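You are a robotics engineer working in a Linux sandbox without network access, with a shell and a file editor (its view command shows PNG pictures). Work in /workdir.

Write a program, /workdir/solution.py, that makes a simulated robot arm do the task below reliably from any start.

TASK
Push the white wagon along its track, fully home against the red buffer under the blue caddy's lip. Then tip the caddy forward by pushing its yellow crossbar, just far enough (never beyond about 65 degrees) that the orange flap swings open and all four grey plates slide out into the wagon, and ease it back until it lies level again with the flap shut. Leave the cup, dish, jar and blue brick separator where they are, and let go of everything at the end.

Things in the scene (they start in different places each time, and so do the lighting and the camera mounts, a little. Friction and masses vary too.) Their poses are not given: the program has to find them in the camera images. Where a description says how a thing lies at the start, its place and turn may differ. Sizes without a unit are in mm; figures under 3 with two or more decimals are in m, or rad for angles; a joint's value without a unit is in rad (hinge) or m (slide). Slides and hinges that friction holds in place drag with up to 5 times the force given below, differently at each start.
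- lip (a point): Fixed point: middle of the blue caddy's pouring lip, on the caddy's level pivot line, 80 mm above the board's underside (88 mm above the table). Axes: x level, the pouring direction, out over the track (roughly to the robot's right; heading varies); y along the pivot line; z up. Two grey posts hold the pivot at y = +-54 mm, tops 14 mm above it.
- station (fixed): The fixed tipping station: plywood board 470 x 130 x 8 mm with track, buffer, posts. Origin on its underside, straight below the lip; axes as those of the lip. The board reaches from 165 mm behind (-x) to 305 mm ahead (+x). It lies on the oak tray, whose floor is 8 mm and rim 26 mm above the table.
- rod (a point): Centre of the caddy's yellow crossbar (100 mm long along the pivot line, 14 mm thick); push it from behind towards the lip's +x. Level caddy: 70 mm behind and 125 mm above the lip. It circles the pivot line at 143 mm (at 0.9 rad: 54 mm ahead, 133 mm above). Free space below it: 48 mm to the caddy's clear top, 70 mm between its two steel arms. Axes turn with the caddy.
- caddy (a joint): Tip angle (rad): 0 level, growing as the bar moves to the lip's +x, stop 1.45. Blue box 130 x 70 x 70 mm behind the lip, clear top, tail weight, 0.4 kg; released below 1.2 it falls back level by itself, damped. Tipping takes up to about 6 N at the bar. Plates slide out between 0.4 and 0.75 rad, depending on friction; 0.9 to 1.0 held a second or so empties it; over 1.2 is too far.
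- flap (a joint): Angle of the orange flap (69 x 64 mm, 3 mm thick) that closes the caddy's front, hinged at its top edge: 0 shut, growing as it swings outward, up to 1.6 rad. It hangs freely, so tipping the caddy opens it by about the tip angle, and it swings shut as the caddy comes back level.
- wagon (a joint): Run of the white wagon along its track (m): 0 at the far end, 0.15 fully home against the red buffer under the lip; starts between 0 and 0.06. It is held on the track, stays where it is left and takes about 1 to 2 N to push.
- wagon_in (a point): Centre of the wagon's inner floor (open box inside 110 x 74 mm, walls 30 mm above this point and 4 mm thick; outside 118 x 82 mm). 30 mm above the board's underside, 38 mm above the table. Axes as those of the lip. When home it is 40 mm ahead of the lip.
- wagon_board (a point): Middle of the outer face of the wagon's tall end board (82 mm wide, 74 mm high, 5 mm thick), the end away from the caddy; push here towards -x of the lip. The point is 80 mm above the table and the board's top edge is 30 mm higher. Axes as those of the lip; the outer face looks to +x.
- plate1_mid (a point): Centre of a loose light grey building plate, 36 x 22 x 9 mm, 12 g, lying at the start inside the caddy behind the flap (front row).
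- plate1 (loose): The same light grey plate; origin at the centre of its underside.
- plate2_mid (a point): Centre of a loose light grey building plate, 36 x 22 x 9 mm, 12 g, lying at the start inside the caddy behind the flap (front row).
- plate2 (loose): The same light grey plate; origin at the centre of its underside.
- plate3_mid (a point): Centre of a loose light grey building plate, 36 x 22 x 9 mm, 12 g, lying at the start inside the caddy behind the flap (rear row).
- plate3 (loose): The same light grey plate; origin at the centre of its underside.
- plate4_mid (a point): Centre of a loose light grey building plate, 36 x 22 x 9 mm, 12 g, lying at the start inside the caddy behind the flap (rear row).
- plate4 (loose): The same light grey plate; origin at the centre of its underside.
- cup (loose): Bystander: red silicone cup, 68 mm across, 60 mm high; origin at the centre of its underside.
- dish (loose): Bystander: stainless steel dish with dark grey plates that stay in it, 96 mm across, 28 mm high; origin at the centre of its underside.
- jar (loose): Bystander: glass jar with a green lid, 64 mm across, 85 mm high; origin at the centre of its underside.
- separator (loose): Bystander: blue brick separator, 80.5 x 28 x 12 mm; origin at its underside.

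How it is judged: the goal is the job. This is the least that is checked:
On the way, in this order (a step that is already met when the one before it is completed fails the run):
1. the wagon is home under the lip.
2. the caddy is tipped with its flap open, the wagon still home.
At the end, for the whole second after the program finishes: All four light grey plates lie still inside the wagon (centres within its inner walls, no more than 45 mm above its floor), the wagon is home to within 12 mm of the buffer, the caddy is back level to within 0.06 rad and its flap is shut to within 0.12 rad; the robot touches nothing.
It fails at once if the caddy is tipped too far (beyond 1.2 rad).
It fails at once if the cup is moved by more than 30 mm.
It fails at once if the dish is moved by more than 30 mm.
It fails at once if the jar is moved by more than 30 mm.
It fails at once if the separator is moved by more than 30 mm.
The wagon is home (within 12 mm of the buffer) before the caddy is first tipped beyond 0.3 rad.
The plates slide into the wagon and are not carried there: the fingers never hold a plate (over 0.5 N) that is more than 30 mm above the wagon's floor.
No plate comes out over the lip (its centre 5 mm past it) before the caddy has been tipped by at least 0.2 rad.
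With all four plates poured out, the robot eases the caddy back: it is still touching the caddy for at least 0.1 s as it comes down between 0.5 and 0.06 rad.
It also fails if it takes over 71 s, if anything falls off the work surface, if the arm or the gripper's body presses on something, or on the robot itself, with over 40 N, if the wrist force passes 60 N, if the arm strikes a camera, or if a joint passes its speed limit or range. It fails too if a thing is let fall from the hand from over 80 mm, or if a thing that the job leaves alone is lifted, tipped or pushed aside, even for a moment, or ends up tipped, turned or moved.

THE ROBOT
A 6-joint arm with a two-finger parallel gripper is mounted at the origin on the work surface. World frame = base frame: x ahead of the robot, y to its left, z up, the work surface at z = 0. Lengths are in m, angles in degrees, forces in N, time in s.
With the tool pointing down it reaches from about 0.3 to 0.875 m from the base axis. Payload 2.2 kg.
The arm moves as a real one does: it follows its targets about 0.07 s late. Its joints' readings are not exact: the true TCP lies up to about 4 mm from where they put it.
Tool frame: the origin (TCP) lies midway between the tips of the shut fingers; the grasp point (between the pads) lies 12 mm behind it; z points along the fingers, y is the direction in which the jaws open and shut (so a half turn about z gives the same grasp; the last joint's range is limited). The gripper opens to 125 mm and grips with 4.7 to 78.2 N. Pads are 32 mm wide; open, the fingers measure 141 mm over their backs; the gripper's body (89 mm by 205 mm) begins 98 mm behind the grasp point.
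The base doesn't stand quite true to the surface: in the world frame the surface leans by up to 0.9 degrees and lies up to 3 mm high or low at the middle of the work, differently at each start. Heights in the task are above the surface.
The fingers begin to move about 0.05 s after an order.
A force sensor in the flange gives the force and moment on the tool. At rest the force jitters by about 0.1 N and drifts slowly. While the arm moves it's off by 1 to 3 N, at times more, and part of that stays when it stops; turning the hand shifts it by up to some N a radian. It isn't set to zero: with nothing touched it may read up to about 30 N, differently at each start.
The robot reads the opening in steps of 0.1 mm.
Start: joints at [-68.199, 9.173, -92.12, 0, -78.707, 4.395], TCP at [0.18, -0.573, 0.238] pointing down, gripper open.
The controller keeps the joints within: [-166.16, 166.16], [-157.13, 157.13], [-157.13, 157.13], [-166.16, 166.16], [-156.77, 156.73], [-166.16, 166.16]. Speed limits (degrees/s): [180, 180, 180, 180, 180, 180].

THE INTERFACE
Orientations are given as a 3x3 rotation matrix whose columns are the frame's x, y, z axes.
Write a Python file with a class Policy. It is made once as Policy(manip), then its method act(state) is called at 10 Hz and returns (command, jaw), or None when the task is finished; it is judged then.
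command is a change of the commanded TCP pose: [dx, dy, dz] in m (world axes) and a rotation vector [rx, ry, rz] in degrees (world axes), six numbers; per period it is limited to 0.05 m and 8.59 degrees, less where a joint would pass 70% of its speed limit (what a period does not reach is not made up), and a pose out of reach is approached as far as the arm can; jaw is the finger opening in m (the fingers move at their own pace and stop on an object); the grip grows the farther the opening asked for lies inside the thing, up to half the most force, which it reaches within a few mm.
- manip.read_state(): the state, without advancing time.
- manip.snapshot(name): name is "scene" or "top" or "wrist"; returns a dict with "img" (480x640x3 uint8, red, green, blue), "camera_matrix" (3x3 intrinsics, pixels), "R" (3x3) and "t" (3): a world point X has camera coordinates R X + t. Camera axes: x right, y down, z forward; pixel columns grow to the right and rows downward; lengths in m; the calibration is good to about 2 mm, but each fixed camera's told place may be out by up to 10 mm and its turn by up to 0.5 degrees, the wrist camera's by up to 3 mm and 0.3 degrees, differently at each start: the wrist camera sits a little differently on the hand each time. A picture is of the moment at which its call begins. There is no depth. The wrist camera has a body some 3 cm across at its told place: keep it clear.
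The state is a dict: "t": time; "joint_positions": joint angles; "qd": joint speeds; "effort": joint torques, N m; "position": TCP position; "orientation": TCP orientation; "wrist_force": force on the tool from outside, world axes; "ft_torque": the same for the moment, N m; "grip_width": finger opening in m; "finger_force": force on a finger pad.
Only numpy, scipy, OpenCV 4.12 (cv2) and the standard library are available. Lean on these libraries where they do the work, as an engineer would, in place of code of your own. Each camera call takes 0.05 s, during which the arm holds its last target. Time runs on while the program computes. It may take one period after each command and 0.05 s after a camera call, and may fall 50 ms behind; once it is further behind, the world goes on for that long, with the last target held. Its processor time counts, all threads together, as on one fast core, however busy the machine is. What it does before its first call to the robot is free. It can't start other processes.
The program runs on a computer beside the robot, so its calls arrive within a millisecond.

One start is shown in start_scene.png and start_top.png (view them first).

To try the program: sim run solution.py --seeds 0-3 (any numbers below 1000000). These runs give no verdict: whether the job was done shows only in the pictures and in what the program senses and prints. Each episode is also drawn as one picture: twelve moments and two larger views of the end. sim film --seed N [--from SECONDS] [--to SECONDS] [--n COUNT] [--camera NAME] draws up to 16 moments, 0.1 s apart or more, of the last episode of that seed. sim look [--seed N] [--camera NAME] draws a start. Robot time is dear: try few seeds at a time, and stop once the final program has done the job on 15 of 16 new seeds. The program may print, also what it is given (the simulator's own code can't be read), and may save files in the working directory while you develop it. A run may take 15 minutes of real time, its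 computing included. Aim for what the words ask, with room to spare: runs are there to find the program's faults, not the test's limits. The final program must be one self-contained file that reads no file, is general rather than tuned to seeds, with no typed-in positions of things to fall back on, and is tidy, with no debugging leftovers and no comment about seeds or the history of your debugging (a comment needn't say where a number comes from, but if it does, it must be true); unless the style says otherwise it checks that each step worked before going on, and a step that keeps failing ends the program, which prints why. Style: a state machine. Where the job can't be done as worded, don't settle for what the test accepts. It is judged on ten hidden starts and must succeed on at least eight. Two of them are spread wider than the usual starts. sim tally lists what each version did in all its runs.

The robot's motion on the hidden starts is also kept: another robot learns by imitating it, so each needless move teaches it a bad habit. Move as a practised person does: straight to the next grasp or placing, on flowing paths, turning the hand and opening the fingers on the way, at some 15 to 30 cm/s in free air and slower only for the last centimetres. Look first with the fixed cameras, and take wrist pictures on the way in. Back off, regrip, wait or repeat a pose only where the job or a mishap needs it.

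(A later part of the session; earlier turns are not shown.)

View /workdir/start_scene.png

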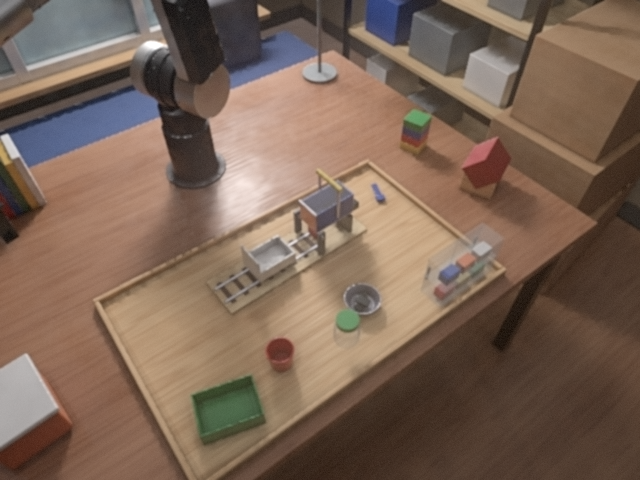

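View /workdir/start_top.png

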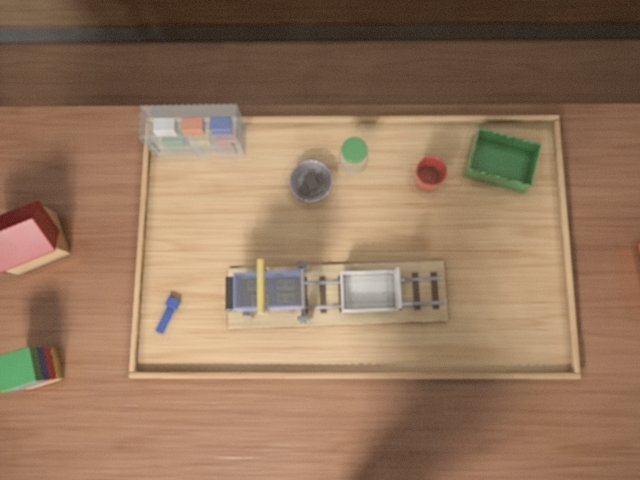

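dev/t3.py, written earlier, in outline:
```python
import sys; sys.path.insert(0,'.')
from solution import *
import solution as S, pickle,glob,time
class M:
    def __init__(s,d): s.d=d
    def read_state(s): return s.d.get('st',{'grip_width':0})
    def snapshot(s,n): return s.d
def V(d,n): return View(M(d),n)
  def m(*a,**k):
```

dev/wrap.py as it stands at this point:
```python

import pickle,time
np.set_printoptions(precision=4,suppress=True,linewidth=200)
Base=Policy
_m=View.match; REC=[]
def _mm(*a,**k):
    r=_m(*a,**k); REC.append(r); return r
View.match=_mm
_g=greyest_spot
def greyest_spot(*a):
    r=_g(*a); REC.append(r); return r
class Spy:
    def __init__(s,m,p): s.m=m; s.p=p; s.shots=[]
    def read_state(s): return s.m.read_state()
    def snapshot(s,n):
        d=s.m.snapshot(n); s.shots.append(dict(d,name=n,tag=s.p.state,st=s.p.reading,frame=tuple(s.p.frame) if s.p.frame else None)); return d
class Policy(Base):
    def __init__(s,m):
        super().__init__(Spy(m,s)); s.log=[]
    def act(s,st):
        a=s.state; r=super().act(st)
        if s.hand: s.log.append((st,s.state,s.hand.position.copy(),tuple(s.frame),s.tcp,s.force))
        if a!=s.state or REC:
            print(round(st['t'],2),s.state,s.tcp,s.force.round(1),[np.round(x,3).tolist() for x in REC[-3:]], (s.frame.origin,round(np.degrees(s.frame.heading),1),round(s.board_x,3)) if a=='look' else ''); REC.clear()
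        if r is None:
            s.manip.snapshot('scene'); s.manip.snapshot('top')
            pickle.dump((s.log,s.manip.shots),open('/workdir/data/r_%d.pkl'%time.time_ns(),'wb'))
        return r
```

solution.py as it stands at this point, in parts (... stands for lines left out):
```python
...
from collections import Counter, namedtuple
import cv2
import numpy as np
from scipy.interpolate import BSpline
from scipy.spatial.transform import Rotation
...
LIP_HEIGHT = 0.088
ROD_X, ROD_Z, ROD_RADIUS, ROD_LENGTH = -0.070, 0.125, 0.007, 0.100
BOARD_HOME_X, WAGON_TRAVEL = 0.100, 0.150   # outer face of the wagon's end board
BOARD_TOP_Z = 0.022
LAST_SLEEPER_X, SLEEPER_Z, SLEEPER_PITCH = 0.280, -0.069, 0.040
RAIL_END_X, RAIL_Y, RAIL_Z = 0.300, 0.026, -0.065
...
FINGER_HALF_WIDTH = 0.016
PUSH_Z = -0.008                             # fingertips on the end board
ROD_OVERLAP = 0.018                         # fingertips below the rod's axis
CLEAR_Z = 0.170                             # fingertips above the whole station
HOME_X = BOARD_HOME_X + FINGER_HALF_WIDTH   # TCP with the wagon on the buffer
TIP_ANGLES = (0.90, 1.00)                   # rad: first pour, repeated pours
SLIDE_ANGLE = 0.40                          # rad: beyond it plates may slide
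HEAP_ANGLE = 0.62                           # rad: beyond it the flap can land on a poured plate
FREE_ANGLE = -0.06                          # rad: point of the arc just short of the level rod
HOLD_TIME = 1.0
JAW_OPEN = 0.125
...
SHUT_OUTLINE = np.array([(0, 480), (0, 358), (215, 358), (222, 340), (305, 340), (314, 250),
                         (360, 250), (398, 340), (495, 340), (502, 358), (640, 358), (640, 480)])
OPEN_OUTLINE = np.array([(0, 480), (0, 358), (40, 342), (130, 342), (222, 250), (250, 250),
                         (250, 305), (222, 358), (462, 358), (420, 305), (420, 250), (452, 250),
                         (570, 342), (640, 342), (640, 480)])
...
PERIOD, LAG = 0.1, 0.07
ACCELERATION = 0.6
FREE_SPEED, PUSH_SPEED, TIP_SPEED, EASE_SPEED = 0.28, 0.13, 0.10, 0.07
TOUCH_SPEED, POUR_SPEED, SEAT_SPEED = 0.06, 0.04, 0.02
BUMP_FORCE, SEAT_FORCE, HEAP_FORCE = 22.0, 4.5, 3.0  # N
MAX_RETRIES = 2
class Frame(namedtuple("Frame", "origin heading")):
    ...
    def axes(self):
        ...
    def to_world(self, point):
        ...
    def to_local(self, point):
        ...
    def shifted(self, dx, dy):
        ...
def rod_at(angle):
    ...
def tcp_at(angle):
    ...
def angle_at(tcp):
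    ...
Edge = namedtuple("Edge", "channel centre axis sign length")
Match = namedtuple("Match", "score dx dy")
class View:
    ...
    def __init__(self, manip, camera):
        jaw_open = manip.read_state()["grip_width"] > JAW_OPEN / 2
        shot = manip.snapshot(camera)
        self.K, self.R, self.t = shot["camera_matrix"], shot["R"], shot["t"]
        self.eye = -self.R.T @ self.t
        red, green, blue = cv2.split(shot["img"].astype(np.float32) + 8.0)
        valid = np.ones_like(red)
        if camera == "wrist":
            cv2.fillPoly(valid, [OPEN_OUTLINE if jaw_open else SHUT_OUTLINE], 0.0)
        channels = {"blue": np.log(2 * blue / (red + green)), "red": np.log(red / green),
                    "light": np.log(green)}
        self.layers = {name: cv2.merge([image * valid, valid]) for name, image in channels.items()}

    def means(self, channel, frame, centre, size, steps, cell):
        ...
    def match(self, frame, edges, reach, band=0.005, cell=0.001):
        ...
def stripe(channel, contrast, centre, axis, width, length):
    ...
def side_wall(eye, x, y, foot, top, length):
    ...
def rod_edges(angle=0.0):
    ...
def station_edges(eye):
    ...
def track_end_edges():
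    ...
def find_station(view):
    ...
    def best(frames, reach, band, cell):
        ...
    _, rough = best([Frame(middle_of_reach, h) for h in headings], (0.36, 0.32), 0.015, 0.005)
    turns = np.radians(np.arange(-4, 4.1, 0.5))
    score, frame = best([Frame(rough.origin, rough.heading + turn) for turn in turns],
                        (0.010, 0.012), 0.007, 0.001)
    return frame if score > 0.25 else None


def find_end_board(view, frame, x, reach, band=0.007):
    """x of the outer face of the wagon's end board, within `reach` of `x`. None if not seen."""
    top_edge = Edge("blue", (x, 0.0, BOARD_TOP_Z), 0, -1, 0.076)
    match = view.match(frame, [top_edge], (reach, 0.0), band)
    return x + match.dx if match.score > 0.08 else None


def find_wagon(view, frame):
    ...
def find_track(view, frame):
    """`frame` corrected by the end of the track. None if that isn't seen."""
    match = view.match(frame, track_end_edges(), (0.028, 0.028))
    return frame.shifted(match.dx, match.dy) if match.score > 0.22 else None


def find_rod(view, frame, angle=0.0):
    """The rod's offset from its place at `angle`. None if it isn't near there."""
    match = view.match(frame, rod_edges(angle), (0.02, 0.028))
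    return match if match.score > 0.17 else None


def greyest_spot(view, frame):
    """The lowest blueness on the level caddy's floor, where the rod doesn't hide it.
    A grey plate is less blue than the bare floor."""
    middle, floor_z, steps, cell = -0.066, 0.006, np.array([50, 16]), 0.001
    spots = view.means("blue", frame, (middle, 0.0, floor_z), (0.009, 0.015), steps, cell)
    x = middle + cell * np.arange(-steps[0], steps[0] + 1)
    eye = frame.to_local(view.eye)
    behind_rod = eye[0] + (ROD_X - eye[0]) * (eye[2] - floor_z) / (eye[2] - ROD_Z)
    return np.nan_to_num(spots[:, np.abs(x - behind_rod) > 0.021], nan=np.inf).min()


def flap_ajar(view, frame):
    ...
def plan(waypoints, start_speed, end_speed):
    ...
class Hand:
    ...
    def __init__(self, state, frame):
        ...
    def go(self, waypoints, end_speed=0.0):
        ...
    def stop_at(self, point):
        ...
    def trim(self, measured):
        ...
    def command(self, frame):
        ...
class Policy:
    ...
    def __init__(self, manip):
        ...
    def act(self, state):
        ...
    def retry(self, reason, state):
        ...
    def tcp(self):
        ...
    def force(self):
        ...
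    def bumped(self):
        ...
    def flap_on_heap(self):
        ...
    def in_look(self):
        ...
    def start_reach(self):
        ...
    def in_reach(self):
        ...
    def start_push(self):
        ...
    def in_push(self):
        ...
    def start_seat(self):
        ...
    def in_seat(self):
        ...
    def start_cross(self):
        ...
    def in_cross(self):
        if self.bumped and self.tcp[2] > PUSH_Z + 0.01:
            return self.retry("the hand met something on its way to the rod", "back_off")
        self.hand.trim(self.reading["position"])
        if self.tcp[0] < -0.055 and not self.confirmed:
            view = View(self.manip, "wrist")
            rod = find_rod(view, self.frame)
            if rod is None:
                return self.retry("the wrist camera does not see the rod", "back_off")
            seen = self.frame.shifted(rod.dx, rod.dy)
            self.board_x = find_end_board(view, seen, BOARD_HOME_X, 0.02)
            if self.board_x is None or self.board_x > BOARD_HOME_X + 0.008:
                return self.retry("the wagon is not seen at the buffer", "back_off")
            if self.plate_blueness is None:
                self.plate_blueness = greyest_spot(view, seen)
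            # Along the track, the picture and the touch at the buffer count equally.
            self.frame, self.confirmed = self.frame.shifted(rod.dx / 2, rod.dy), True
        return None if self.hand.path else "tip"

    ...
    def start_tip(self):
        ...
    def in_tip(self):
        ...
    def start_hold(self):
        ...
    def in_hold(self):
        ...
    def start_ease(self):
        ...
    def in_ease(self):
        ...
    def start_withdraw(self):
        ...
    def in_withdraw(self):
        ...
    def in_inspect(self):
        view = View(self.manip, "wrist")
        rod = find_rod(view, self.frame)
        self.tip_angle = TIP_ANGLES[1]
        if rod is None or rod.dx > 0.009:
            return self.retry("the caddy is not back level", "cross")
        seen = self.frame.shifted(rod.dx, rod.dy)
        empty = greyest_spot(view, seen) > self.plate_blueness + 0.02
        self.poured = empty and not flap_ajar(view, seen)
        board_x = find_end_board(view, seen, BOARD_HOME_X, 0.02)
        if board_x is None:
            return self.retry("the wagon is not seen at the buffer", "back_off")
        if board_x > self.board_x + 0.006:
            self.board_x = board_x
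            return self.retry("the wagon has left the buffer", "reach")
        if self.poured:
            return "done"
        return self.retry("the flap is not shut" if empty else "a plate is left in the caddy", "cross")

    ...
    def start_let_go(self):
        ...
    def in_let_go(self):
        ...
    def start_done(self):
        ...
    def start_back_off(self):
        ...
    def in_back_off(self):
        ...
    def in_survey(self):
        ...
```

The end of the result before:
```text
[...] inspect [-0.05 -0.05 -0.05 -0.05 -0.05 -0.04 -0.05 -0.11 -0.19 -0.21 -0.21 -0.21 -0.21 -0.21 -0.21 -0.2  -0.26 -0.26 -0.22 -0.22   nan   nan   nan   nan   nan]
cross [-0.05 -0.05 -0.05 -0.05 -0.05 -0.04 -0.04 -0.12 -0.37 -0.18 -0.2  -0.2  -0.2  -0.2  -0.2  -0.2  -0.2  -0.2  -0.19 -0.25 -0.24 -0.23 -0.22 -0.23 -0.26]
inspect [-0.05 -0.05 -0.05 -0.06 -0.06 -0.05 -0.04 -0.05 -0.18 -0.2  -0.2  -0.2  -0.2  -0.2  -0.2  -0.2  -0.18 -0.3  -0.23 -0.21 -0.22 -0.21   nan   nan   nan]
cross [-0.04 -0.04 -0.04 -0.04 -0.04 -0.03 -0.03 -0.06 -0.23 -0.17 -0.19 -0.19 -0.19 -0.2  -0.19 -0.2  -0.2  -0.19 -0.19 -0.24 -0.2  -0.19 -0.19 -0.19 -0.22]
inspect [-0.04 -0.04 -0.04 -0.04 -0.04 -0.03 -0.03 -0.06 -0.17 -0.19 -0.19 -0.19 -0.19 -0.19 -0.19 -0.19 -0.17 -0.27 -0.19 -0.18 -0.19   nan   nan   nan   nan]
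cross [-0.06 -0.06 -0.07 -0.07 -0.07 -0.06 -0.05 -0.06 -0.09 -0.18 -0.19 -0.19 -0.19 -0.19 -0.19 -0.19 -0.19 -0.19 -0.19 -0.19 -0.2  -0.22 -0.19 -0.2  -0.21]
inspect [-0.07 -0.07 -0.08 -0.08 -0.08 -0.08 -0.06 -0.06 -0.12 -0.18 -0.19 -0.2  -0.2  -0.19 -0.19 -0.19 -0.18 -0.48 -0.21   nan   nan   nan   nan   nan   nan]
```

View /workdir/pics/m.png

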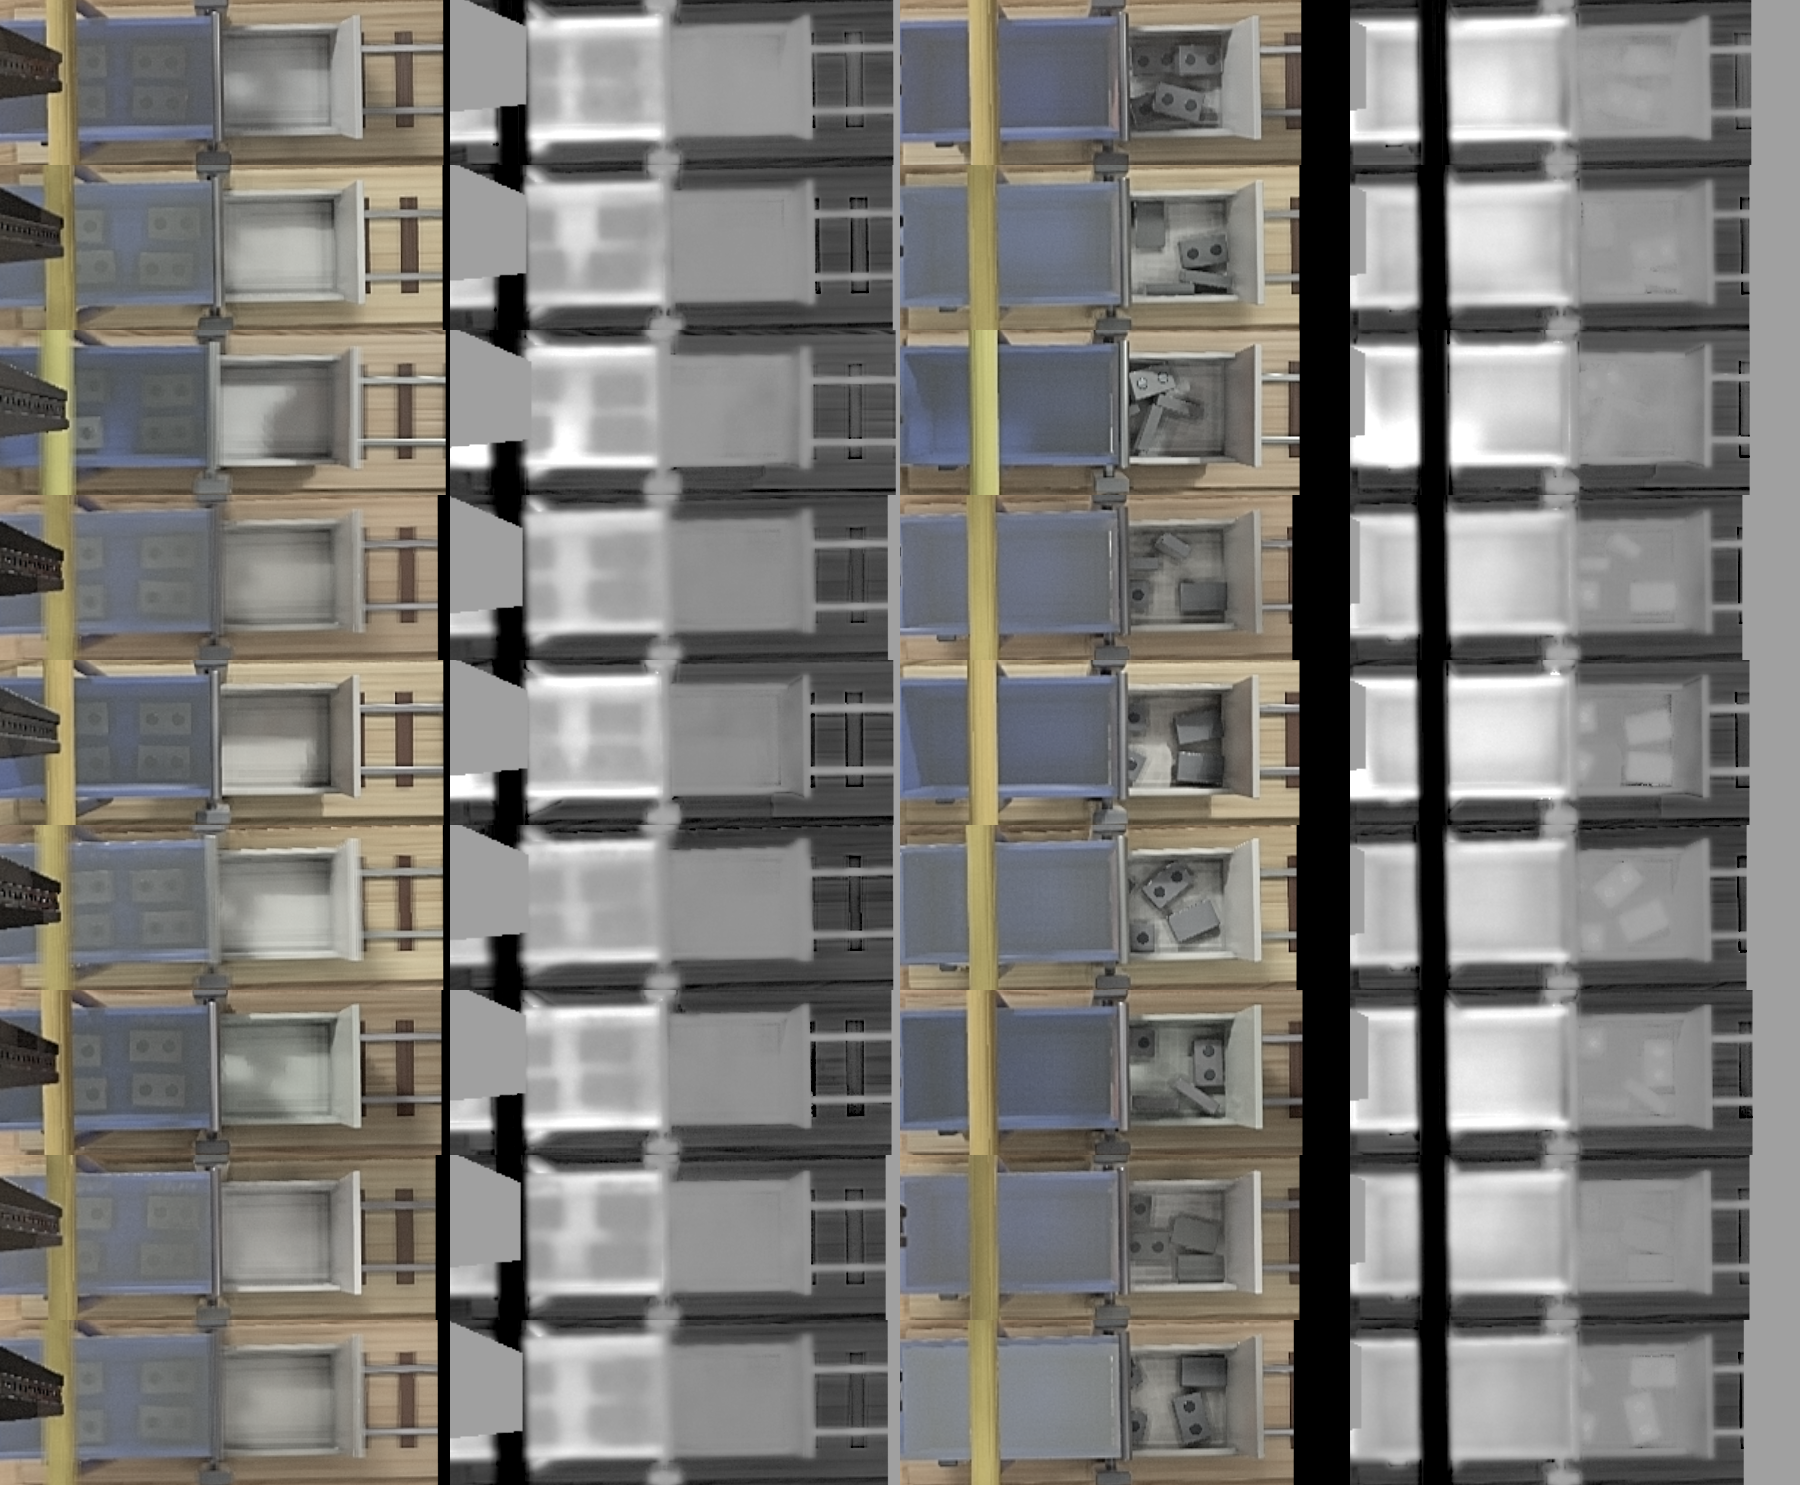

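```bash
cd /workdir; python3 - <<'E'
s=open('solution.py').read()
def rep(a,b):
    global s
    assert s.count(a)==1,a
    s=s.replace(a,b)
rep('''        red, green, blue = cv2.split(shot["img"].astype(np.float32) + 8.0)
        valid = np.ones_like(red)
        if camera == "wrist":
            cv2.fillPoly(valid, [OPEN_OUTLINE if jaw_open else SHUT_OUTLINE], 0.0)
''','''        picture = shot["img"].astype(np.float32) + 8.0
        valid = np.ones(picture.shape[:2], np.float32)
        if camera == "wrist":
            picture = cv2.GaussianBlur(picture, (0, 0), 1.0)    # softens its sharpening halos
            cv2.fillPoly(valid, [OPEN_OUTLINE if jaw_open else SHUT_OUTLINE], 0.0)
        red, green, blue = cv2.split(picture)
''')
rep("reach, band=0.007)","reach, band=0.010)")
rep('''def greyest_spot(view, frame):
    """The lowest blueness on the level caddy's floor, where the rod doesn't hide it.
    A grey plate is less blue than the bare floor."""''','''def floor_blueness(view, frame):
    """Blueness of spots all over the level caddy's floor, where the rod doesn't hide it."""''')
rep('''    return np.nan_to_num(spots[:, np.abs(x - behind_rod) > 0.021], nan=np.inf).min()
''','''    return spots[np.isfinite(spots) & (np.abs(x - behind_rod) > 0.021)]


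def plate_in_caddy(view, frame, plate_blueness):
    """Whether a spot is as grey as a plate and, unlike glare on the lid, stands out from the rest."""
    spots = floor_blueness(view, frame)
    return spots.min() < plate_blueness + 0.02 and np.ptp(spots) > 0.06
''')
rep("greyest_spot(view, seen)\n","floor_blueness(view, seen).min()\n")
rep("empty = greyest_spot(view, seen) > self.plate_blueness + 0.02","empty = not plate_in_caddy(view, seen, self.plate_blueness)")
open('solution.py','w').write(s)
w=open('dev/wrap.py').read()
w=w.replace("_g=greyest_spot\ndef greyest_spot(*a):\n    r=_g(*a); REC.append(r); return r\n","")
open('dev/wrap.py','w').write(w)
E
cat > dev/t11.py <<'E'
import pickle,glob,numpy as np,sys,cv2
sys.path.insert(0,'dev')
from t3 import *
np.set_printoptions(precision=3,suppress=True,linewidth=250)
for f in sorted(glob.glob('data/r_*')):
    log,shots=pickle.load(open(f,'rb')); o=[]
    v=V(shots[0],'top'); o.append('bx %.3f'%find_wagon(v,find_station(v)))
    for s in shots:
        if s['name']!='wrist': continue
        v=V(s,'wrist'); fr=Frame(*s['frame'])
        if s['tag']=='reach': o.append('trk %.2f'%v.match(fr,track_end_edges(),(.028,.028)).score)
        if s['tag']=='survey': o.append('sv %s'%find_wagon(v,find_track(v,fr)))
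        if s['tag'] in('cross','inspect'):
            r=find_rod(v,fr); fr=fr.shifted(r.dx,r.dy); b=floor_blueness(v,fr)
            e=lambda x,rr:v.match(fr,[Edge('blue',(x,0,.022),0,-1,.076)],(rr,0),.01)
            m=e(.1,.02)
            o.append('| %s rod %.2f %+.0f brd %+.0f %.2f/%.2f fl %.3f %.3f %s'%(s['tag'][0],r.score,r.dx*1e3,m.dx*1e3,m.score,e(.118,.004).score,b.min(),np.ptp(b),'AJAR' if flap_ajar(v,fr) else ''))
    print(*o)
E
python3 dev/t11.py; python3 dev/t3.py | head -24 | cut -c1-80
```

```text
bx 0.198 trk 0.32 | c rod 0.30 +3 brd -3 0.27/-0.01 fl -0.002 0.110  | i rod 0.34 +1 brd -2 0.25/0.00 fl 0.050 0.086 
bx 0.220 trk 0.32 | c rod 0.26 +0 brd +0 0.27/-0.01 fl -0.011 0.183  | i rod 0.28 +0 brd +0 0.28/0.00 fl 0.048 0.227 
bx 0.231 trk 0.25 | c rod 0.31 -1 brd -1 0.24/0.03 fl -0.002 0.129  | i rod 0.36 +0 brd -1 0.21/0.03 fl 0.056 0.099 
bx 0.200 trk 0.25 | c rod 0.37 -1 brd +2 0.30/0.01 fl -0.003 0.135  | i rod 0.37 -1 brd +2 0.27/0.04 fl 0.073 0.115 
bx 0.207 trk 0.31 | c rod 0.46 +0 brd +2 0.33/0.00 fl -0.001 0.163  | i rod 0.34 +1 brd +1 0.31/-0.03 fl 0.083 0.106 
bx 0.236 trk 0.21 | c rod 0.32 -1 brd +1 0.24/0.01 fl -0.021 0.216  | i rod 0.33 +0 brd +1 0.24/0.00 fl 0.024 0.209 
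bx 0.231 trk 0.32 | c rod 0.33 -1 brd -1 0.24/0.03 fl -0.003 0.132  | i rod 0.37 +0 brd +0 0.22/0.02 fl 0.055 0.101 
bx 0.246 trk 0.31 | c rod 0.27 +4 brd -2 0.26/0.08 fl 0.002 0.137  | i rod 0.32 +2 brd -2 0.26/0.08 fl 0.056 0.116 
bx 0.229 trk 0.28 | c rod 0.31 +3 brd +0 0.17/0.03 fl 0.011 0.157  | i rod 0.36 +2 brd +1 0.17/0.03 fl 0.096 0.103 
bx 0.200 trk 0.32 | c rod 0.37 -1 brd +2 0.31/0.01 fl -0.003 0.135  | i rod 0.37 -1 brd +10 0.27/0.20 fl 0.071 0.115  sv None sv None sv None
bx 0.219 trk 0.33 sv 0.155 | c rod 0.38 +5 brd -3 0.29/0.05 fl -0.015 0.159  | i rod 0.38 +2 brd -2 0.28/0.05 fl -0.016 0.206  | i rod 0.38 +2 brd -3 0.28/0.05 fl 0.074 0.122 
bx 0.200 trk 0.32 | c rod 0.38 +0 brd +1 0.31/0.01 fl -0.000 0.131  | i rod 0.38 +0 brd +2 0.27/0.04 fl 0.074 0.114  sv 0.09799999999999999
bx 0.204 trk 0.29 | c rod 0.31 +1 brd +2 0.29/-0.00 fl 0.001 0.128  | i rod 0.33 +2 brd +1 0.29/-0.04 fl 0.079 0.140 
bx 0.220 trk 0.33 | c rod 0.31 +0 brd +3 0.28/0.01 fl -0.011 0.163  | i rod 0.34 +1 brd +3 0.26/0.02 fl 0.075 0.107 
bx 0.232 trk 0.29 | c rod 0.23 -1 brd +2 0.25/0.00 fl 0.000 0.239  | i rod 0.34 +1 brd +2 0.21/0.00 fl 0.077 0.203 
bx 0.250 trk 0.27 | c rod 0.29 +1 brd +3 0.24/0.01 fl -0.008 0.136  | i rod 0.36 +3 brd +3 0.22/0.04 fl 0.066 0.093 
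bx 0.253 trk 0.34 | c rod 0.29 +0 brd +1 0.22/0.01 fl 0.014 0.142  | i rod 0.33 +1 brd +1 0.19/0.02 fl 0.100 0.101 
bx 0.192 trk 0.31 | c rod 0.26 -2 brd +1 0.29/0.02 fl 0.000 0.098  | i rod 0.34 +1 brd +1 0.29/0.03 fl 0.054 0.075 
bx 0.200 trk 0.32 | c rod 0.38 +0 brd +1 0.30/0.01 fl -0.001 0.133  | i rod 0.38 +0 brd +2 0.27/0.04 fl 0.075 0.112 
bx 0.221 trk 0.31 | c rod 0.29 +4 brd +1 0.29/0.00 fl -0.016 0.138  | i rod 0.33 +2 brd +1 0.28/0.00 fl 0.045 0.100 
bx 0.250 trk 0.27 | c rod 0.29 +1 brd +3 0.24/0.01 fl -0.008 0.136  | i rod 0.34 +3 brd +3 0.22/0.04 fl 0.022 0.051 
10 [0.67  0.004 0.088] -106.5 0.21 [0.52 0.22 0.39 0.25] 0.104
11 [0.515 0.044 0.088] -110.5 0.224 [0.54 0.22 0.43 0.23] 0.1
12 [0.525 0.219 0.088] -105.0 0.204 [0.5  0.18 0.42 0.32] 0.096
13 [0.552 0.064 0.088] -100.0 0.201 [0.5  0.21 0.4  0.24] 0.092
14 [0.661 0.113 0.088] -74.5 0.233 [0.57 0.23 0.44 0.28] 0.113
15 [0.59  0.062 0.088] -111.0 0.224 [0.52 0.2  0.4  0.28] 0.116
16 [0.553 0.104 0.088] -103.5 0.246 [0.55 0.21 0.43 0.31] 0.109
17 [ 0.659 -0.056  0.088] -96.5 0.23 [0.43 0.19 0.35 0.16] 0.106
18 [0.615 0.121 0.088] -109.5 0.204 [0.52 0.23 0.42 0.26] 0.094
19 [0.585 0.13  0.088] -109.5 0.241 [0.5  0.19 0.38 0.24] 0.09
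20 [ 0.557 -0.039  0.088] -89.0 0.203 [0.46 0.22 0.38 0.24] 0.098
21 [0.578 0.049 0.088] -107.5 0.221 [0.5  0.19 0.39 0.27] 0.095
22 [ 0.641 -0.009  0.088] -83.0 0.194 [0.51 0.21 0.39 0.22] 0.096
23 [0.561 0.198 0.088] -108.5 0.199 [0.51 0.23 0.41 0.2 ] 0.099
24 [ 0.573 -0.034  0.088] -91.5 0.233 [0.46 0.19 0.39 0.24] 0.114
25 [ 0.536 -0.093  0.088] -94.5 0.194 [0.47 0.15 0.38 0.24] 0.096
26 [0.57  0.105 0.088] -82.0 0.197 [0.5  0.22 0.38 0.24] 0.089
27 [0.62  0.11  0.088] -99.0 0.197 [0.51 0.22 0.4  0.21] 0.089
28 [0.587 0.12  0.088] -111.5 0.194 [0.47 0.19 0.38 0.25] 0.086
29 [0.606 0.155 0.088] -99.0 0.219 [0.54 0.21 0.41 0.21] 0.085
30 [0.494 0.039 0.088] -87.0 0.194 [0.52 0.16 0.41 0.29] 0.106
31 [ 0.463 -0.04   0.088] -85.0 0.239 [0.47 0.2  0.41 0.32] 0.101
32 [0.536 0.179 0.088] -96.5 0.234 [0.53 0.19 0.42 0.26] 0.103
33 [0.622 0.056 0.088] -102.0 0.215 [0.5  0.22 0.39 0.24] 0.088
```

```bash
cd /workdir; sed -i 's/match.score > 0.22 else/match.score > 0.19 else/; s/match.score > 0.17 else/match.score > 0.15 else/' solution.py; awk 'length>102{print FILENAME": "FNR": "length}' solution.py; cat solution.py
```

```text
solution.py: 302: 103
solution.py: 534: 103
"""Push the wagon home, tip the caddy until its plates have slid out, and ease it back.

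All pushing is done with the edge of the shut fingers, the hand pointing down. Places are
in metres in the lip frame (x along the track, y along the pivot line, z up) unless said otherwise.

    look -> reach -> push -> seat -> cross -> tip -> hold -> ease -> withdraw -> inspect

A mishap leads to back_off -> survey -> reach. From inspect, an unfinished pour leads back to
cross, and a shoved wagon to reach -> push -> seat -> let_go. Each is tried a limited number of times.
"""
from collections import Counter, namedtuple

import cv2
import numpy as np
from scipy.interpolate import BSpline
from scipy.spatial.transform import Rotation

# The station.
LIP_HEIGHT = 0.088
ROD_X, ROD_Z, ROD_RADIUS, ROD_LENGTH = -0.070, 0.125, 0.007, 0.100
BOARD_HOME_X, WAGON_TRAVEL = 0.100, 0.150   # outer face of the wagon's end board
BOARD_TOP_Z = 0.022
LAST_SLEEPER_X, SLEEPER_Z, SLEEPER_PITCH = 0.280, -0.069, 0.040
RAIL_END_X, RAIL_Y, RAIL_Z = 0.300, 0.026, -0.065

# The hand, and where it works.
FINGER_HALF_WIDTH = 0.016
PUSH_Z = -0.008                             # fingertips on the end board
ROD_OVERLAP = 0.018                         # fingertips below the rod's axis
CLEAR_Z = 0.170                             # fingertips above the whole station
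HOME_X = BOARD_HOME_X + FINGER_HALF_WIDTH   # TCP with the wagon on the buffer
TIP_ANGLES = (0.90, 1.00)                   # rad: first pour, repeated pours
SLIDE_ANGLE = 0.40                          # rad: beyond it plates may slide
HEAP_ANGLE = 0.62                           # rad: beyond it the flap can land on a poured plate
FREE_ANGLE = -0.06                          # rad: point of the arc just short of the level rod
HOLD_TIME = 1.0
JAW_OPEN = 0.125
# Outline of the gripper in the wrist picture, in pixels and with a margin.
SHUT_OUTLINE = np.array([(0, 480), (0, 358), (215, 358), (222, 340), (305, 340), (314, 250),
                         (360, 250), (398, 340), (495, 340), (502, 358), (640, 358), (640, 480)])
OPEN_OUTLINE = np.array([(0, 480), (0, 358), (40, 342), (130, 342), (222, 250), (250, 250),
                         (250, 305), (222, 358), (462, 358), (420, 305), (420, 250), (452, 250),
                         (570, 342), (640, 342), (640, 480)])

# Motion.
PERIOD, LAG = 0.1, 0.07
ACCELERATION = 0.6
FREE_SPEED, PUSH_SPEED, TIP_SPEED, EASE_SPEED = 0.28, 0.13, 0.10, 0.07
TOUCH_SPEED, POUR_SPEED, SEAT_SPEED = 0.06, 0.04, 0.02
BUMP_FORCE, SEAT_FORCE, HEAP_FORCE = 22.0, 4.5, 3.0  # N
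MAX_RETRIES = 2


class Frame(namedtuple("Frame", "origin heading")):
    """An estimate of the lip frame in the world."""

    @property
    def axes(self):
        c, s = np.cos(self.heading), np.sin(self.heading)
        return np.array([[c, -s, 0.0], [s, c, 0.0], [0.0, 0.0, 1.0]])

    def to_world(self, point):
        return self.origin + self.axes @ point

    def to_local(self, point):
        return (point - self.origin) @ self.axes

    def shifted(self, dx, dy):
        return Frame(self.to_world([dx, dy, 0.0]), self.heading)


def rod_at(angle):
    """Centre of the rod with the caddy tipped by `angle`."""
    return Rotation.from_euler("y", angle).apply([ROD_X, 0.0, ROD_Z])


def tcp_at(angle):
    """Where the TCP is when the fingers hold the caddy at `angle`."""
    return rod_at(angle) - [ROD_RADIUS + FINGER_HALF_WIDTH, 0.0, ROD_OVERLAP]


def angle_at(tcp):
    """The caddy's angle when the fingers hold it with the TCP at `tcp`."""
    rod_x = tcp[0] + ROD_RADIUS + FINGER_HALF_WIDTH
    return np.arcsin(rod_x / np.hypot(ROD_X, ROD_Z)) - np.arctan2(ROD_X, ROD_Z)


# ------------------------------------------------------------------------------------ vision

# A level edge across `axis` (0: x, 1: y); `channel` rises over it towards the side `sign`.
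Edge = namedtuple("Edge", "channel centre axis sign length")
Match = namedtuple("Match", "score dx dy")


class View:
    """A picture as log-colour channels, whose contrasts depend little on the lighting."""

    def __init__(self, manip, camera):
        jaw_open = manip.read_state()["grip_width"] > JAW_OPEN / 2
        shot = manip.snapshot(camera)
        self.K, self.R, self.t = shot["camera_matrix"], shot["R"], shot["t"]
        self.eye = -self.R.T @ self.t
        picture = shot["img"].astype(np.float32) + 8.0
        valid = np.ones(picture.shape[:2], np.float32)
        if camera == "wrist":
            picture = cv2.GaussianBlur(picture, (0, 0), 1.0)    # softens its sharpening halos
            cv2.fillPoly(valid, [OPEN_OUTLINE if jaw_open else SHUT_OUTLINE], 0.0)
        red, green, blue = cv2.split(picture)
        channels = {"blue": np.log(2 * blue / (red + green)), "red": np.log(red / green),
                    "light": np.log(green)}
        self.layers = {name: cv2.merge([image * valid, valid]) for name, image in channels.items()}

    def means(self, channel, frame, centre, size, steps, cell):
        """Mean of a channel over a level rectangle, for each shift of it by up to `steps`
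        (x, y) cells. Rows run along y; NaN where the rectangle is mostly out of sight."""
        half = np.round((np.asarray(size) / cell - 1) / 2).astype(int)
        extent = half + steps
        corner = frame.to_world(np.asarray(centre) - np.append(extent * cell, 0.0))
        to_pixel = self.K @ np.column_stack([self.R @ frame.axes[:, :2] * cell,
                                             self.R @ corner + self.t])
        plane = cv2.warpPerspective(self.layers[channel], to_pixel, tuple(2 * extent + 1),
                                    flags=cv2.INTER_LINEAR | cv2.WARP_INVERSE_MAP)
        plane = cv2.blur(plane, tuple(2 * half + 1))
        plane = plane[half[1]:plane.shape[0] - half[1], half[0]:plane.shape[1] - half[0]]
        return plane[..., 0] / np.where(plane[..., 1] > 0.35, plane[..., 1], np.nan)

    def match(self, frame, edges, reach, band=0.005, cell=0.001):
        """The shift of `frame`, within `reach` (x, y), at which the edges stand out most.
        An edge's contrast is taken between strips `band` wide on its two sides."""
        steps = np.round(np.asarray(reach) / cell).astype(int)
        gap = max(1, round(band / cell / 2))
        total = 0.0
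        for edge in edges:
            across = np.eye(2, dtype=int)[edge.axis]
            size = np.where(across, band, edge.length)
            strips = self.means(edge.channel, frame, edge.centre, size, steps + gap * across, cell)
            rise = (strips[2 * gap:] - strips[:-2 * gap] if edge.axis
                    else strips[:, 2 * gap:] - strips[:, :-2 * gap])
            total = total + np.tanh(np.nan_to_num(edge.sign * rise) / 0.5)
        row, column = np.unravel_index(np.argmax(total), total.shape)
        return Match(total[row, column] / len(edges),
                     (column - steps[0]) * cell, (row - steps[1]) * cell)


def stripe(channel, contrast, centre, axis, width, length):
    """Both edges of a stripe that is higher (contrast 1) or lower (-1) in `channel`."""
    offset = np.eye(3)[axis] * width / 2
    return [Edge(channel, np.add(centre, side * offset), axis, -side * contrast, length)
            for side in (-1, 1)]


def side_wall(eye, x, y, foot, top, length):
    """The outline that a blue or white side wall makes against the wood:
    its foot if the camera sees the wall's outer face, otherwise its top."""
    side = np.sign(y)
    return Edge("blue", (x, y, foot if side * (eye[1] - y) > 0 else top), 1, -side, length)


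def rod_edges(angle=0.0):
    centre = rod_at(angle)
    return (stripe("blue", -1, centre, 0, 2 * ROD_RADIUS, 0.09)
            + stripe("blue", -1, centre, 1, ROD_LENGTH, 0.01))


def station_edges(eye):
    """The rod, the caddy's sides and the stretch of the wagon's sides common to all starts."""
    edges = rod_edges()[:2]
    for side in (-1, 1):
        edges.append(side_wall(eye, -0.065, side * 0.036, 0.0, 0.070, 0.11))
        edges.append(side_wall(eye, 0.160, side * 0.041, -0.054, -0.020, 0.07))
    return edges


def track_end_edges():
    edges = stripe("light", -1, (LAST_SLEEPER_X, 0.0, SLEEPER_Z), 0, 0.014, 0.076)
    for y in (-RAIL_Y, RAIL_Y):
        edges += stripe("blue", 1, (RAIL_END_X - 0.022, y, RAIL_Z), 1, 0.006, 0.04)
        edges.append(Edge("blue", (RAIL_END_X, y, RAIL_Z), 0, -1, 0.005))
    return edges


def find_station(view):
    """Search the arm's reach for the station, then refine the best place. None if it isn't seen."""
    def best(frames, reach, band, cell):
        found = [(view.match(f, station_edges(f.to_local(view.eye)), reach, band, cell), f)
                 for f in frames]
        match, frame = max(found, key=lambda pair: pair[0].score)
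        return match.score, frame.shifted(match.dx, match.dy)

    middle_of_reach = np.array([0.59, 0.0, LIP_HEIGHT])
    headings = np.radians(np.arange(-142, -37, 4))
    _, rough = best([Frame(middle_of_reach, h) for h in headings], (0.36, 0.32), 0.015, 0.005)
    turns = np.radians(np.arange(-4, 4.1, 0.5))
    score, frame = best([Frame(rough.origin, rough.heading + turn) for turn in turns],
                        (0.010, 0.012), 0.007, 0.001)
    return frame if score > 0.25 else None


def find_end_board(view, frame, x, reach, band=0.010):
    """x of the outer face of the wagon's end board, within `reach` of `x`. None if not seen."""
    top_edge = Edge("blue", (x, 0.0, BOARD_TOP_Z), 0, -1, 0.076)
    match = view.match(frame, [top_edge], (reach, 0.0), band)
    return x + match.dx if match.score > 0.08 else None


def find_wagon(view, frame):
    """x of the end board anywhere on the track. None if it isn't seen.
    The first search averages over a whole sleeper pitch, which cancels the sleepers' edges."""
    x = find_end_board(view, frame, BOARD_HOME_X + WAGON_TRAVEL / 2, WAGON_TRAVEL / 2 + 0.012,
                       SLEEPER_PITCH)
    return None if x is None else find_end_board(view, frame, x, 0.010)


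def find_track(view, frame):
    """`frame` corrected by the end of the track. None if that isn't seen."""
    match = view.match(frame, track_end_edges(), (0.028, 0.028))
    return frame.shifted(match.dx, match.dy) if match.score > 0.19 else None


def find_rod(view, frame, angle=0.0):
    """The rod's offset from its place at `angle`. None if it isn't near there."""
    match = view.match(frame, rod_edges(angle), (0.02, 0.028))
    return match if match.score > 0.15 else None


def floor_blueness(view, frame):
    """Blueness of spots all over the level caddy's floor, where the rod doesn't hide it."""
    middle, floor_z, steps, cell = -0.066, 0.006, np.array([50, 16]), 0.001
    spots = view.means("blue", frame, (middle, 0.0, floor_z), (0.009, 0.015), steps, cell)
    x = middle + cell * np.arange(-steps[0], steps[0] + 1)
    eye = frame.to_local(view.eye)
    behind_rod = eye[0] + (ROD_X - eye[0]) * (eye[2] - floor_z) / (eye[2] - ROD_Z)
    return spots[np.isfinite(spots) & (np.abs(x - behind_rod) > 0.021)]


def plate_in_caddy(view, frame, plate_blueness):
    """Whether a spot is as grey as a plate and, unlike glare on the lid, stands out from the rest."""
    spots = floor_blueness(view, frame)
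    return spots.min() < plate_blueness + 0.02 and np.ptp(spots) > 0.06


def flap_ajar(view, frame):
    """Whether the orange flap shows ahead of its hinge."""
    strips = view.means("red", frame, (0.028, 0.0, 0.010), (0.003, 0.05), np.array([12, 0]), 0.001)
    return np.nan_to_num(strips).max() > 0.22


# ------------------------------------------------------------------------------------ motion

def plan(waypoints, start_speed, end_speed):
    """One point per period along a smooth curve guided by (point, top speed) waypoints."""
    controls = np.array([[*point, speed] for point, speed in waypoints])
    degree = min(2, len(controls) - 1)
    knots = np.pad(np.linspace(0, 1, len(controls) - degree + 1), degree, mode="edge")
    samples = BSpline(knots, controls, degree)(np.linspace(0, 1, 300))
    points, speed = samples[:, :3], samples[:, 3]

    chords = np.diff(points, axis=0)
    lengths = np.linalg.norm(chords, axis=1) + 1e-9
    bend = np.linalg.norm(np.diff(chords / lengths[:, None], axis=0), axis=1) / lengths[1:]
    speed[1:-1] = np.minimum(speed[1:-1], np.sqrt(ACCELERATION / (bend + 1e-9)))
    speed[0], speed[-1] = start_speed, end_speed
    gain = 2 * ACCELERATION * np.append(0.0, np.cumsum(lengths))
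    speeding_up = np.minimum.accumulate(speed ** 2 - gain) + gain
    slowing_down = np.minimum.accumulate((speed ** 2 + gain)[::-1])[::-1] - gain
    speed = np.sqrt(np.clip(np.minimum(speeding_up, slowing_down), 1e-8, None))

    times = np.append(0.0, np.cumsum(2 * lengths / (speed[1:] + speed[:-1])))
    ticks = np.linspace(0, times[-1], max(1, round(times[-1] / PERIOD)) + 1)[1:]
    return list(np.column_stack([np.interp(ticks, times, column) for column in points.T]))


class Hand:
    """Leads the TCP along paths in the lip frame, blending in corrections of that frame."""

    def __init__(self, state, frame):
        self.position, self.orientation = state["position"], state["orientation"]
        self.frame = frame
        self.point = frame.to_local(self.position)
        self.move = np.zeros(3)
        self.path, self.end_speed = [], 0.0

    def go(self, waypoints, end_speed=0.0):
        """Start a new path, flowing on from the last one if that was completed."""
        start_speed = 0.0 if self.path else self.end_speed
        self.path = plan([(self.point, waypoints[0][1]), *waypoints], start_speed, end_speed)
        self.end_speed = end_speed

    def stop_at(self, point):
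        """Drop the present path for a point close by."""
        self.path, self.end_speed = [point], 0.0

    def trim(self, measured):
        """In free air, bring the summed commands into line with the measured TCP.
        The error along the motion is left out, since it can't be told from lag."""
        error = measured - (self.position - self.move * LAG / PERIOD)
        along = self.move / max(np.linalg.norm(self.move), 1e-6)
        self.position = self.position + 0.15 * (error - along * (error @ along))

    def command(self, frame):
        """Advance by one period. The hand turns square to the track over the path's length."""
        self.frame = Frame(self.frame.origin + 0.4 * (frame.origin - self.frame.origin), frame.heading)
        turn = np.zeros(3)
        if self.path:
            legs = np.linalg.norm(np.diff([self.point, *self.path], axis=0), axis=1)
            square = frame.axes @ np.diag([1.0, -1.0, -1.0])
            share = legs[0] / max(legs.sum() - 0.08, legs[0], 1e-9)
            turn = share * Rotation.from_matrix(square @ self.orientation.T).as_rotvec()
            self.point = self.path.pop(0)
        self.move = self.frame.to_world(self.point) - self.position
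        self.position = self.position + self.move
        self.orientation = Rotation.from_rotvec(turn).as_matrix() @ self.orientation
        return np.append(self.move, np.degrees(turn))


# ----------------------------------------------------------------------------- state machine

class Policy:
    """Each state has a method `in_<state>`, run once per period, that returns the next state
    or None to stay. `start_<state>`, where there is one, runs on entry."""

    def __init__(self, manip):
        self.manip = manip
        self.state = "look"
        self.retries = Counter()
        self.reading = None         # the robot's latest state
        self.force_zero = None
        self.hand = None
        self.frame = None           # best estimate of the lip frame
        self.board_x = None         # where the wagon's end board is
        self.tip_angle = TIP_ANGLES[0]
        self.confirmed = False      # the present state has had its wrist picture
        self.poured = False         # the caddy has been seen empty, level and shut
        self.jaw = JAW_OPEN
        self.drags = []             # pushing forces while the wagon runs
        self.tip_forces = []        # pushing forces before the flap can reach any plate
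        self.plate_blueness = None  # of the plates as seen inside the caddy
        self.last_x = None
        self.hold_until = None

    def act(self, state):
        self.reading = state
        while self.state not in ("done", "failed"):
            following = getattr(self, "in_" + self.state)()
            if following is None:
                return (self.hand.command(self.frame) if self.hand else np.zeros(6)), self.jaw
            self.state, self.confirmed = following, False
            if hasattr(self, "start_" + following):
                getattr(self, "start_" + following)()
        return None

    def retry(self, reason, state):
        """Go to `state` to mend a mishap, or give up if it keeps happening."""
        self.retries[reason] += 1
        if self.retries[reason] > MAX_RETRIES:
            print(f"Giving up: {reason}.")
            return "failed"
        print(f"Trying again: {reason}.")
        return state

    @property
    def tcp(self):
        return self.frame.to_local(self.reading["position"])

    @property
    def force(self):
        return (self.reading["wrist_force"] - self.force_zero) @ self.frame.axes

    @property
    def bumped(self):
        return np.linalg.norm(self.force) > BUMP_FORCE

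    @property
    def flap_on_heap(self):
        """The caddy gets lighter as it tips, so a rising force means the flap has met a plate."""
        return (angle_at(self.tcp) > HEAP_ANGLE
                and -self.force[0] > np.median(self.tip_forces) + HEAP_FORCE)

    # Find the station and the wagon with the top camera.
    def in_look(self):
        view = View(self.manip, "top")
        self.frame = find_station(view)
        self.board_x = find_wagon(view, self.frame) if self.frame else None
        if self.board_x is None:
            return self.retry("the station and wagon are not seen", "look")
        self.force_zero = self.reading["wrist_force"]
        self.hand = Hand(self.reading, self.frame)
        return "reach"

    # Swing in and down behind the wagon. The fingers shut once the wrist camera has seen
    # the end of the track between them.
    def start_reach(self):
        x = max(self.board_x, BOARD_HOME_X) + FINGER_HALF_WIDTH
        self.hand.go([((x + 0.065, 0, 0.100), FREE_SPEED),
                      ((x + 0.030, 0, PUSH_Z), 0.15),
                      ((x + 0.005, 0, PUSH_Z), TOUCH_SPEED)], TOUCH_SPEED)

    def in_reach(self):
        if self.bumped:
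            return self.retry("the hand met something on its way to the wagon", "back_off")
        self.hand.trim(self.reading["position"])
        if self.jaw > 0 and self.tcp[0] < RAIL_END_X + 0.10 and abs(self.tcp[1]) < 0.055:
            frame = find_track(View(self.manip, "wrist"), self.frame)
            if frame:
                self.frame, self.jaw = frame, 0.0
            elif self.tcp[2] < 0.04:
                return self.retry("the wrist camera does not see the track", "back_off")
        return None if self.hand.path else "push"

    # Run the wagon to just short of the buffer.
    def start_push(self):
        x = min(HOME_X + 0.005, self.hand.point[0] - 0.002)
        self.hand.go([((x, 0, PUSH_Z), PUSH_SPEED)], SEAT_SPEED)

    def in_push(self):
        self.drags.append(self.force[0])
        return None if self.hand.path and not self.bumped else "seat"

    # Creep on until the wagon stalls, which must be at the buffer.
    def start_seat(self):
        self.hand.go([(self.hand.point - [0.025, 0, 0], SEAT_SPEED)], SEAT_SPEED)
        self.last_x = np.inf

    def in_seat(self):
        x = self.tcp[0]
        stalled = self.last_x - x < 0.0007 and self.force[0] > np.median(self.drags) + SEAT_FORCE
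        self.last_x = x
        if stalled or self.bumped:
            if abs(x - HOME_X) > 0.012:
                return self.retry("the wagon stopped away from the buffer", "back_off")
            self.frame = self.frame.shifted(x - HOME_X, 0.0)
            return "let_go" if self.poured else "cross"
        return None if self.hand.path else self.retry("the buffer was not felt", "back_off")

    # Arch over the caddy and drop behind the rod, seeing on the way that the wagon is home.
    def start_cross(self):
        x, _, z = self.hand.point
        lift = [((x + 0.022, 0, z), FREE_SPEED), ((x + 0.014, 0, z + 0.07), FREE_SPEED)]
        over = [((0.010, 0, CLEAR_Z), FREE_SPEED), ((-0.118, 0, CLEAR_Z), FREE_SPEED)]
        drop = [((-0.116, 0, 0.100), 0.12), (tcp_at(FREE_ANGLE), TOUCH_SPEED)]
        waypoints = (lift if z < ROD_Z else []) + (over if x > ROD_X else []) + drop
        self.hand.go(waypoints, TOUCH_SPEED)
        self.confirmed = x < ROD_X

    def in_cross(self):
        if self.bumped and self.tcp[2] > PUSH_Z + 0.01:
            return self.retry("the hand met something on its way to the rod", "back_off")
        self.hand.trim(self.reading["position"])
        if self.tcp[0] < -0.055 and not self.confirmed:
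            view = View(self.manip, "wrist")
            rod = find_rod(view, self.frame)
            if rod is None:
                return self.retry("the wrist camera does not see the rod", "back_off")
            seen = self.frame.shifted(rod.dx, rod.dy)
            self.board_x = find_end_board(view, seen, BOARD_HOME_X, 0.02)
            if self.board_x is None or self.board_x > BOARD_HOME_X + 0.008:
                return self.retry("the wagon is not seen at the buffer", "back_off")
            if self.plate_blueness is None:
                self.plate_blueness = floor_blueness(view, seen).min()
            # Along the track, the picture and the touch at the buffer count equally.
            self.frame, self.confirmed = self.frame.shifted(rod.dx / 2, rod.dy), True
        return None if self.hand.path else "tip"

    # Push the rod along its arc, gently once the plates may slide.
    def start_tip(self):
        angles = np.linspace(0.0, self.tip_angle, 16)
        speeds = np.interp(angles, [0.0, 0.1, SLIDE_ANGLE, HEAP_ANGLE],
                           [TOUCH_SPEED, TIP_SPEED, TIP_SPEED, POUR_SPEED])
        self.hand.go([(tcp_at(a), speed) for a, speed in zip(angles, speeds)])
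        self.tip_forces = []

    def in_tip(self):
        if SLIDE_ANGLE < angle_at(self.tcp) <= HEAP_ANGLE:
            self.tip_forces.append(-self.force[0])
        if self.flap_on_heap:
            return "hold"
        if self.bumped:
            return self.retry("the caddy resists tipping", "ease")
        return None if self.hand.path else "hold"

    # Let the plates slide out, giving way if the flap presses on them, and see that the rod
    # is still on the fingers.
    def start_hold(self):
        self.hold_until = self.reading["t"] + HOLD_TIME

    def in_hold(self):
        if self.flap_on_heap:
            self.tip_angle = angle_at(self.tcp) - 0.015
            self.hand.stop_at(tcp_at(self.tip_angle))
        if self.reading["t"] > self.hold_until - HOLD_TIME / 2 and not self.confirmed:
            if find_rod(View(self.manip, "wrist"), self.frame, self.tip_angle) is None:
                return self.retry("the rod is not on the fingers", "withdraw")
            self.confirmed = True
        return None if self.reading["t"] < self.hold_until else "ease"

    # Retrace the arc slowly enough for the caddy to rest on the fingers all the way down.
    def start_ease(self):
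        angles = np.linspace(self.tip_angle, FREE_ANGLE, 18)
        behind = [a for a in angles[:-1] if tcp_at(a)[0] < self.hand.point[0] - 0.002]
        self.hand.go([(tcp_at(a), EASE_SPEED) for a in [*behind, FREE_ANGLE]], TOUCH_SPEED)

    def in_ease(self):
        if self.force[0] > BUMP_FORCE:
            return self.retry("the hand met something on its way back", "back_off")
        return None if self.hand.path else "withdraw"

    # Lift clear, to where the wrist camera sees the caddy and the wagon.
    def start_withdraw(self):
        self.hand.go([(self.hand.point - [0.014, 0, 0], 0.15),
                      ((self.hand.point[0] - 0.010, 0, CLEAR_Z + 0.01), 0.2),
                      ((-0.105, 0, CLEAR_Z + 0.02), 0.2)])

    def in_withdraw(self):
        return None if self.hand.path else "inspect"

    # The caddy must be level, empty and shut, and the pour must not have shoved the wagon.
    def in_inspect(self):
        view = View(self.manip, "wrist")
        rod = find_rod(view, self.frame)
        self.tip_angle = TIP_ANGLES[1]
        if rod is None or rod.dx > 0.009:
            return self.retry("the caddy is not back level", "cross")
        seen = self.frame.shifted(rod.dx, rod.dy)
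        empty = not plate_in_caddy(view, seen, self.plate_blueness)
        self.poured = empty and not flap_ajar(view, seen)
        board_x = find_end_board(view, seen, BOARD_HOME_X, 0.02)
        if board_x is None:
            return self.retry("the wagon is not seen at the buffer", "back_off")
        if board_x > self.board_x + 0.006:
            self.board_x = board_x
            return self.retry("the wagon has left the buffer", "reach")
        if self.poured:
            return "done"
        return self.retry("the flap is not shut" if empty else "a plate is left in the caddy", "cross")

    # Leave the wagon after seating it again.
    def start_let_go(self):
        x = self.hand.point[0]
        self.hand.go([((x + 0.025, 0, PUSH_Z), 0.15), ((x + 0.035, 0, PUSH_Z + 0.05), 0.15)])

    def in_let_go(self):
        return None if self.hand.path else "done"

    def start_done(self):
        print("Done: the wagon is home and the caddy is empty and level.")

    # After a mishap: give way to the contact, rise, and stop above the track.
    def start_back_off(self):
        away = self.tcp + 0.012 * self.force / max(np.linalg.norm(self.force), SEAT_FORCE)
        self.jaw = 0.0
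        self.hand.go([(away, 0.1), ((*away[:2], CLEAR_Z), 0.2), ((*away[:2], CLEAR_Z + 0.02), 0.2),
                      ((0.08, 0, CLEAR_Z + 0.02), FREE_SPEED)])

    def in_back_off(self):
        return None if self.hand.path else "survey"

    def in_survey(self):
        view = View(self.manip, "wrist")
        frame = find_track(view, self.frame)
        board_x = find_wagon(view, frame) if frame else None
        if board_x is None:
            return self.retry("the track and wagon are not seen", "survey")
        self.frame, self.board_x = frame, board_x
        return "reach"
```

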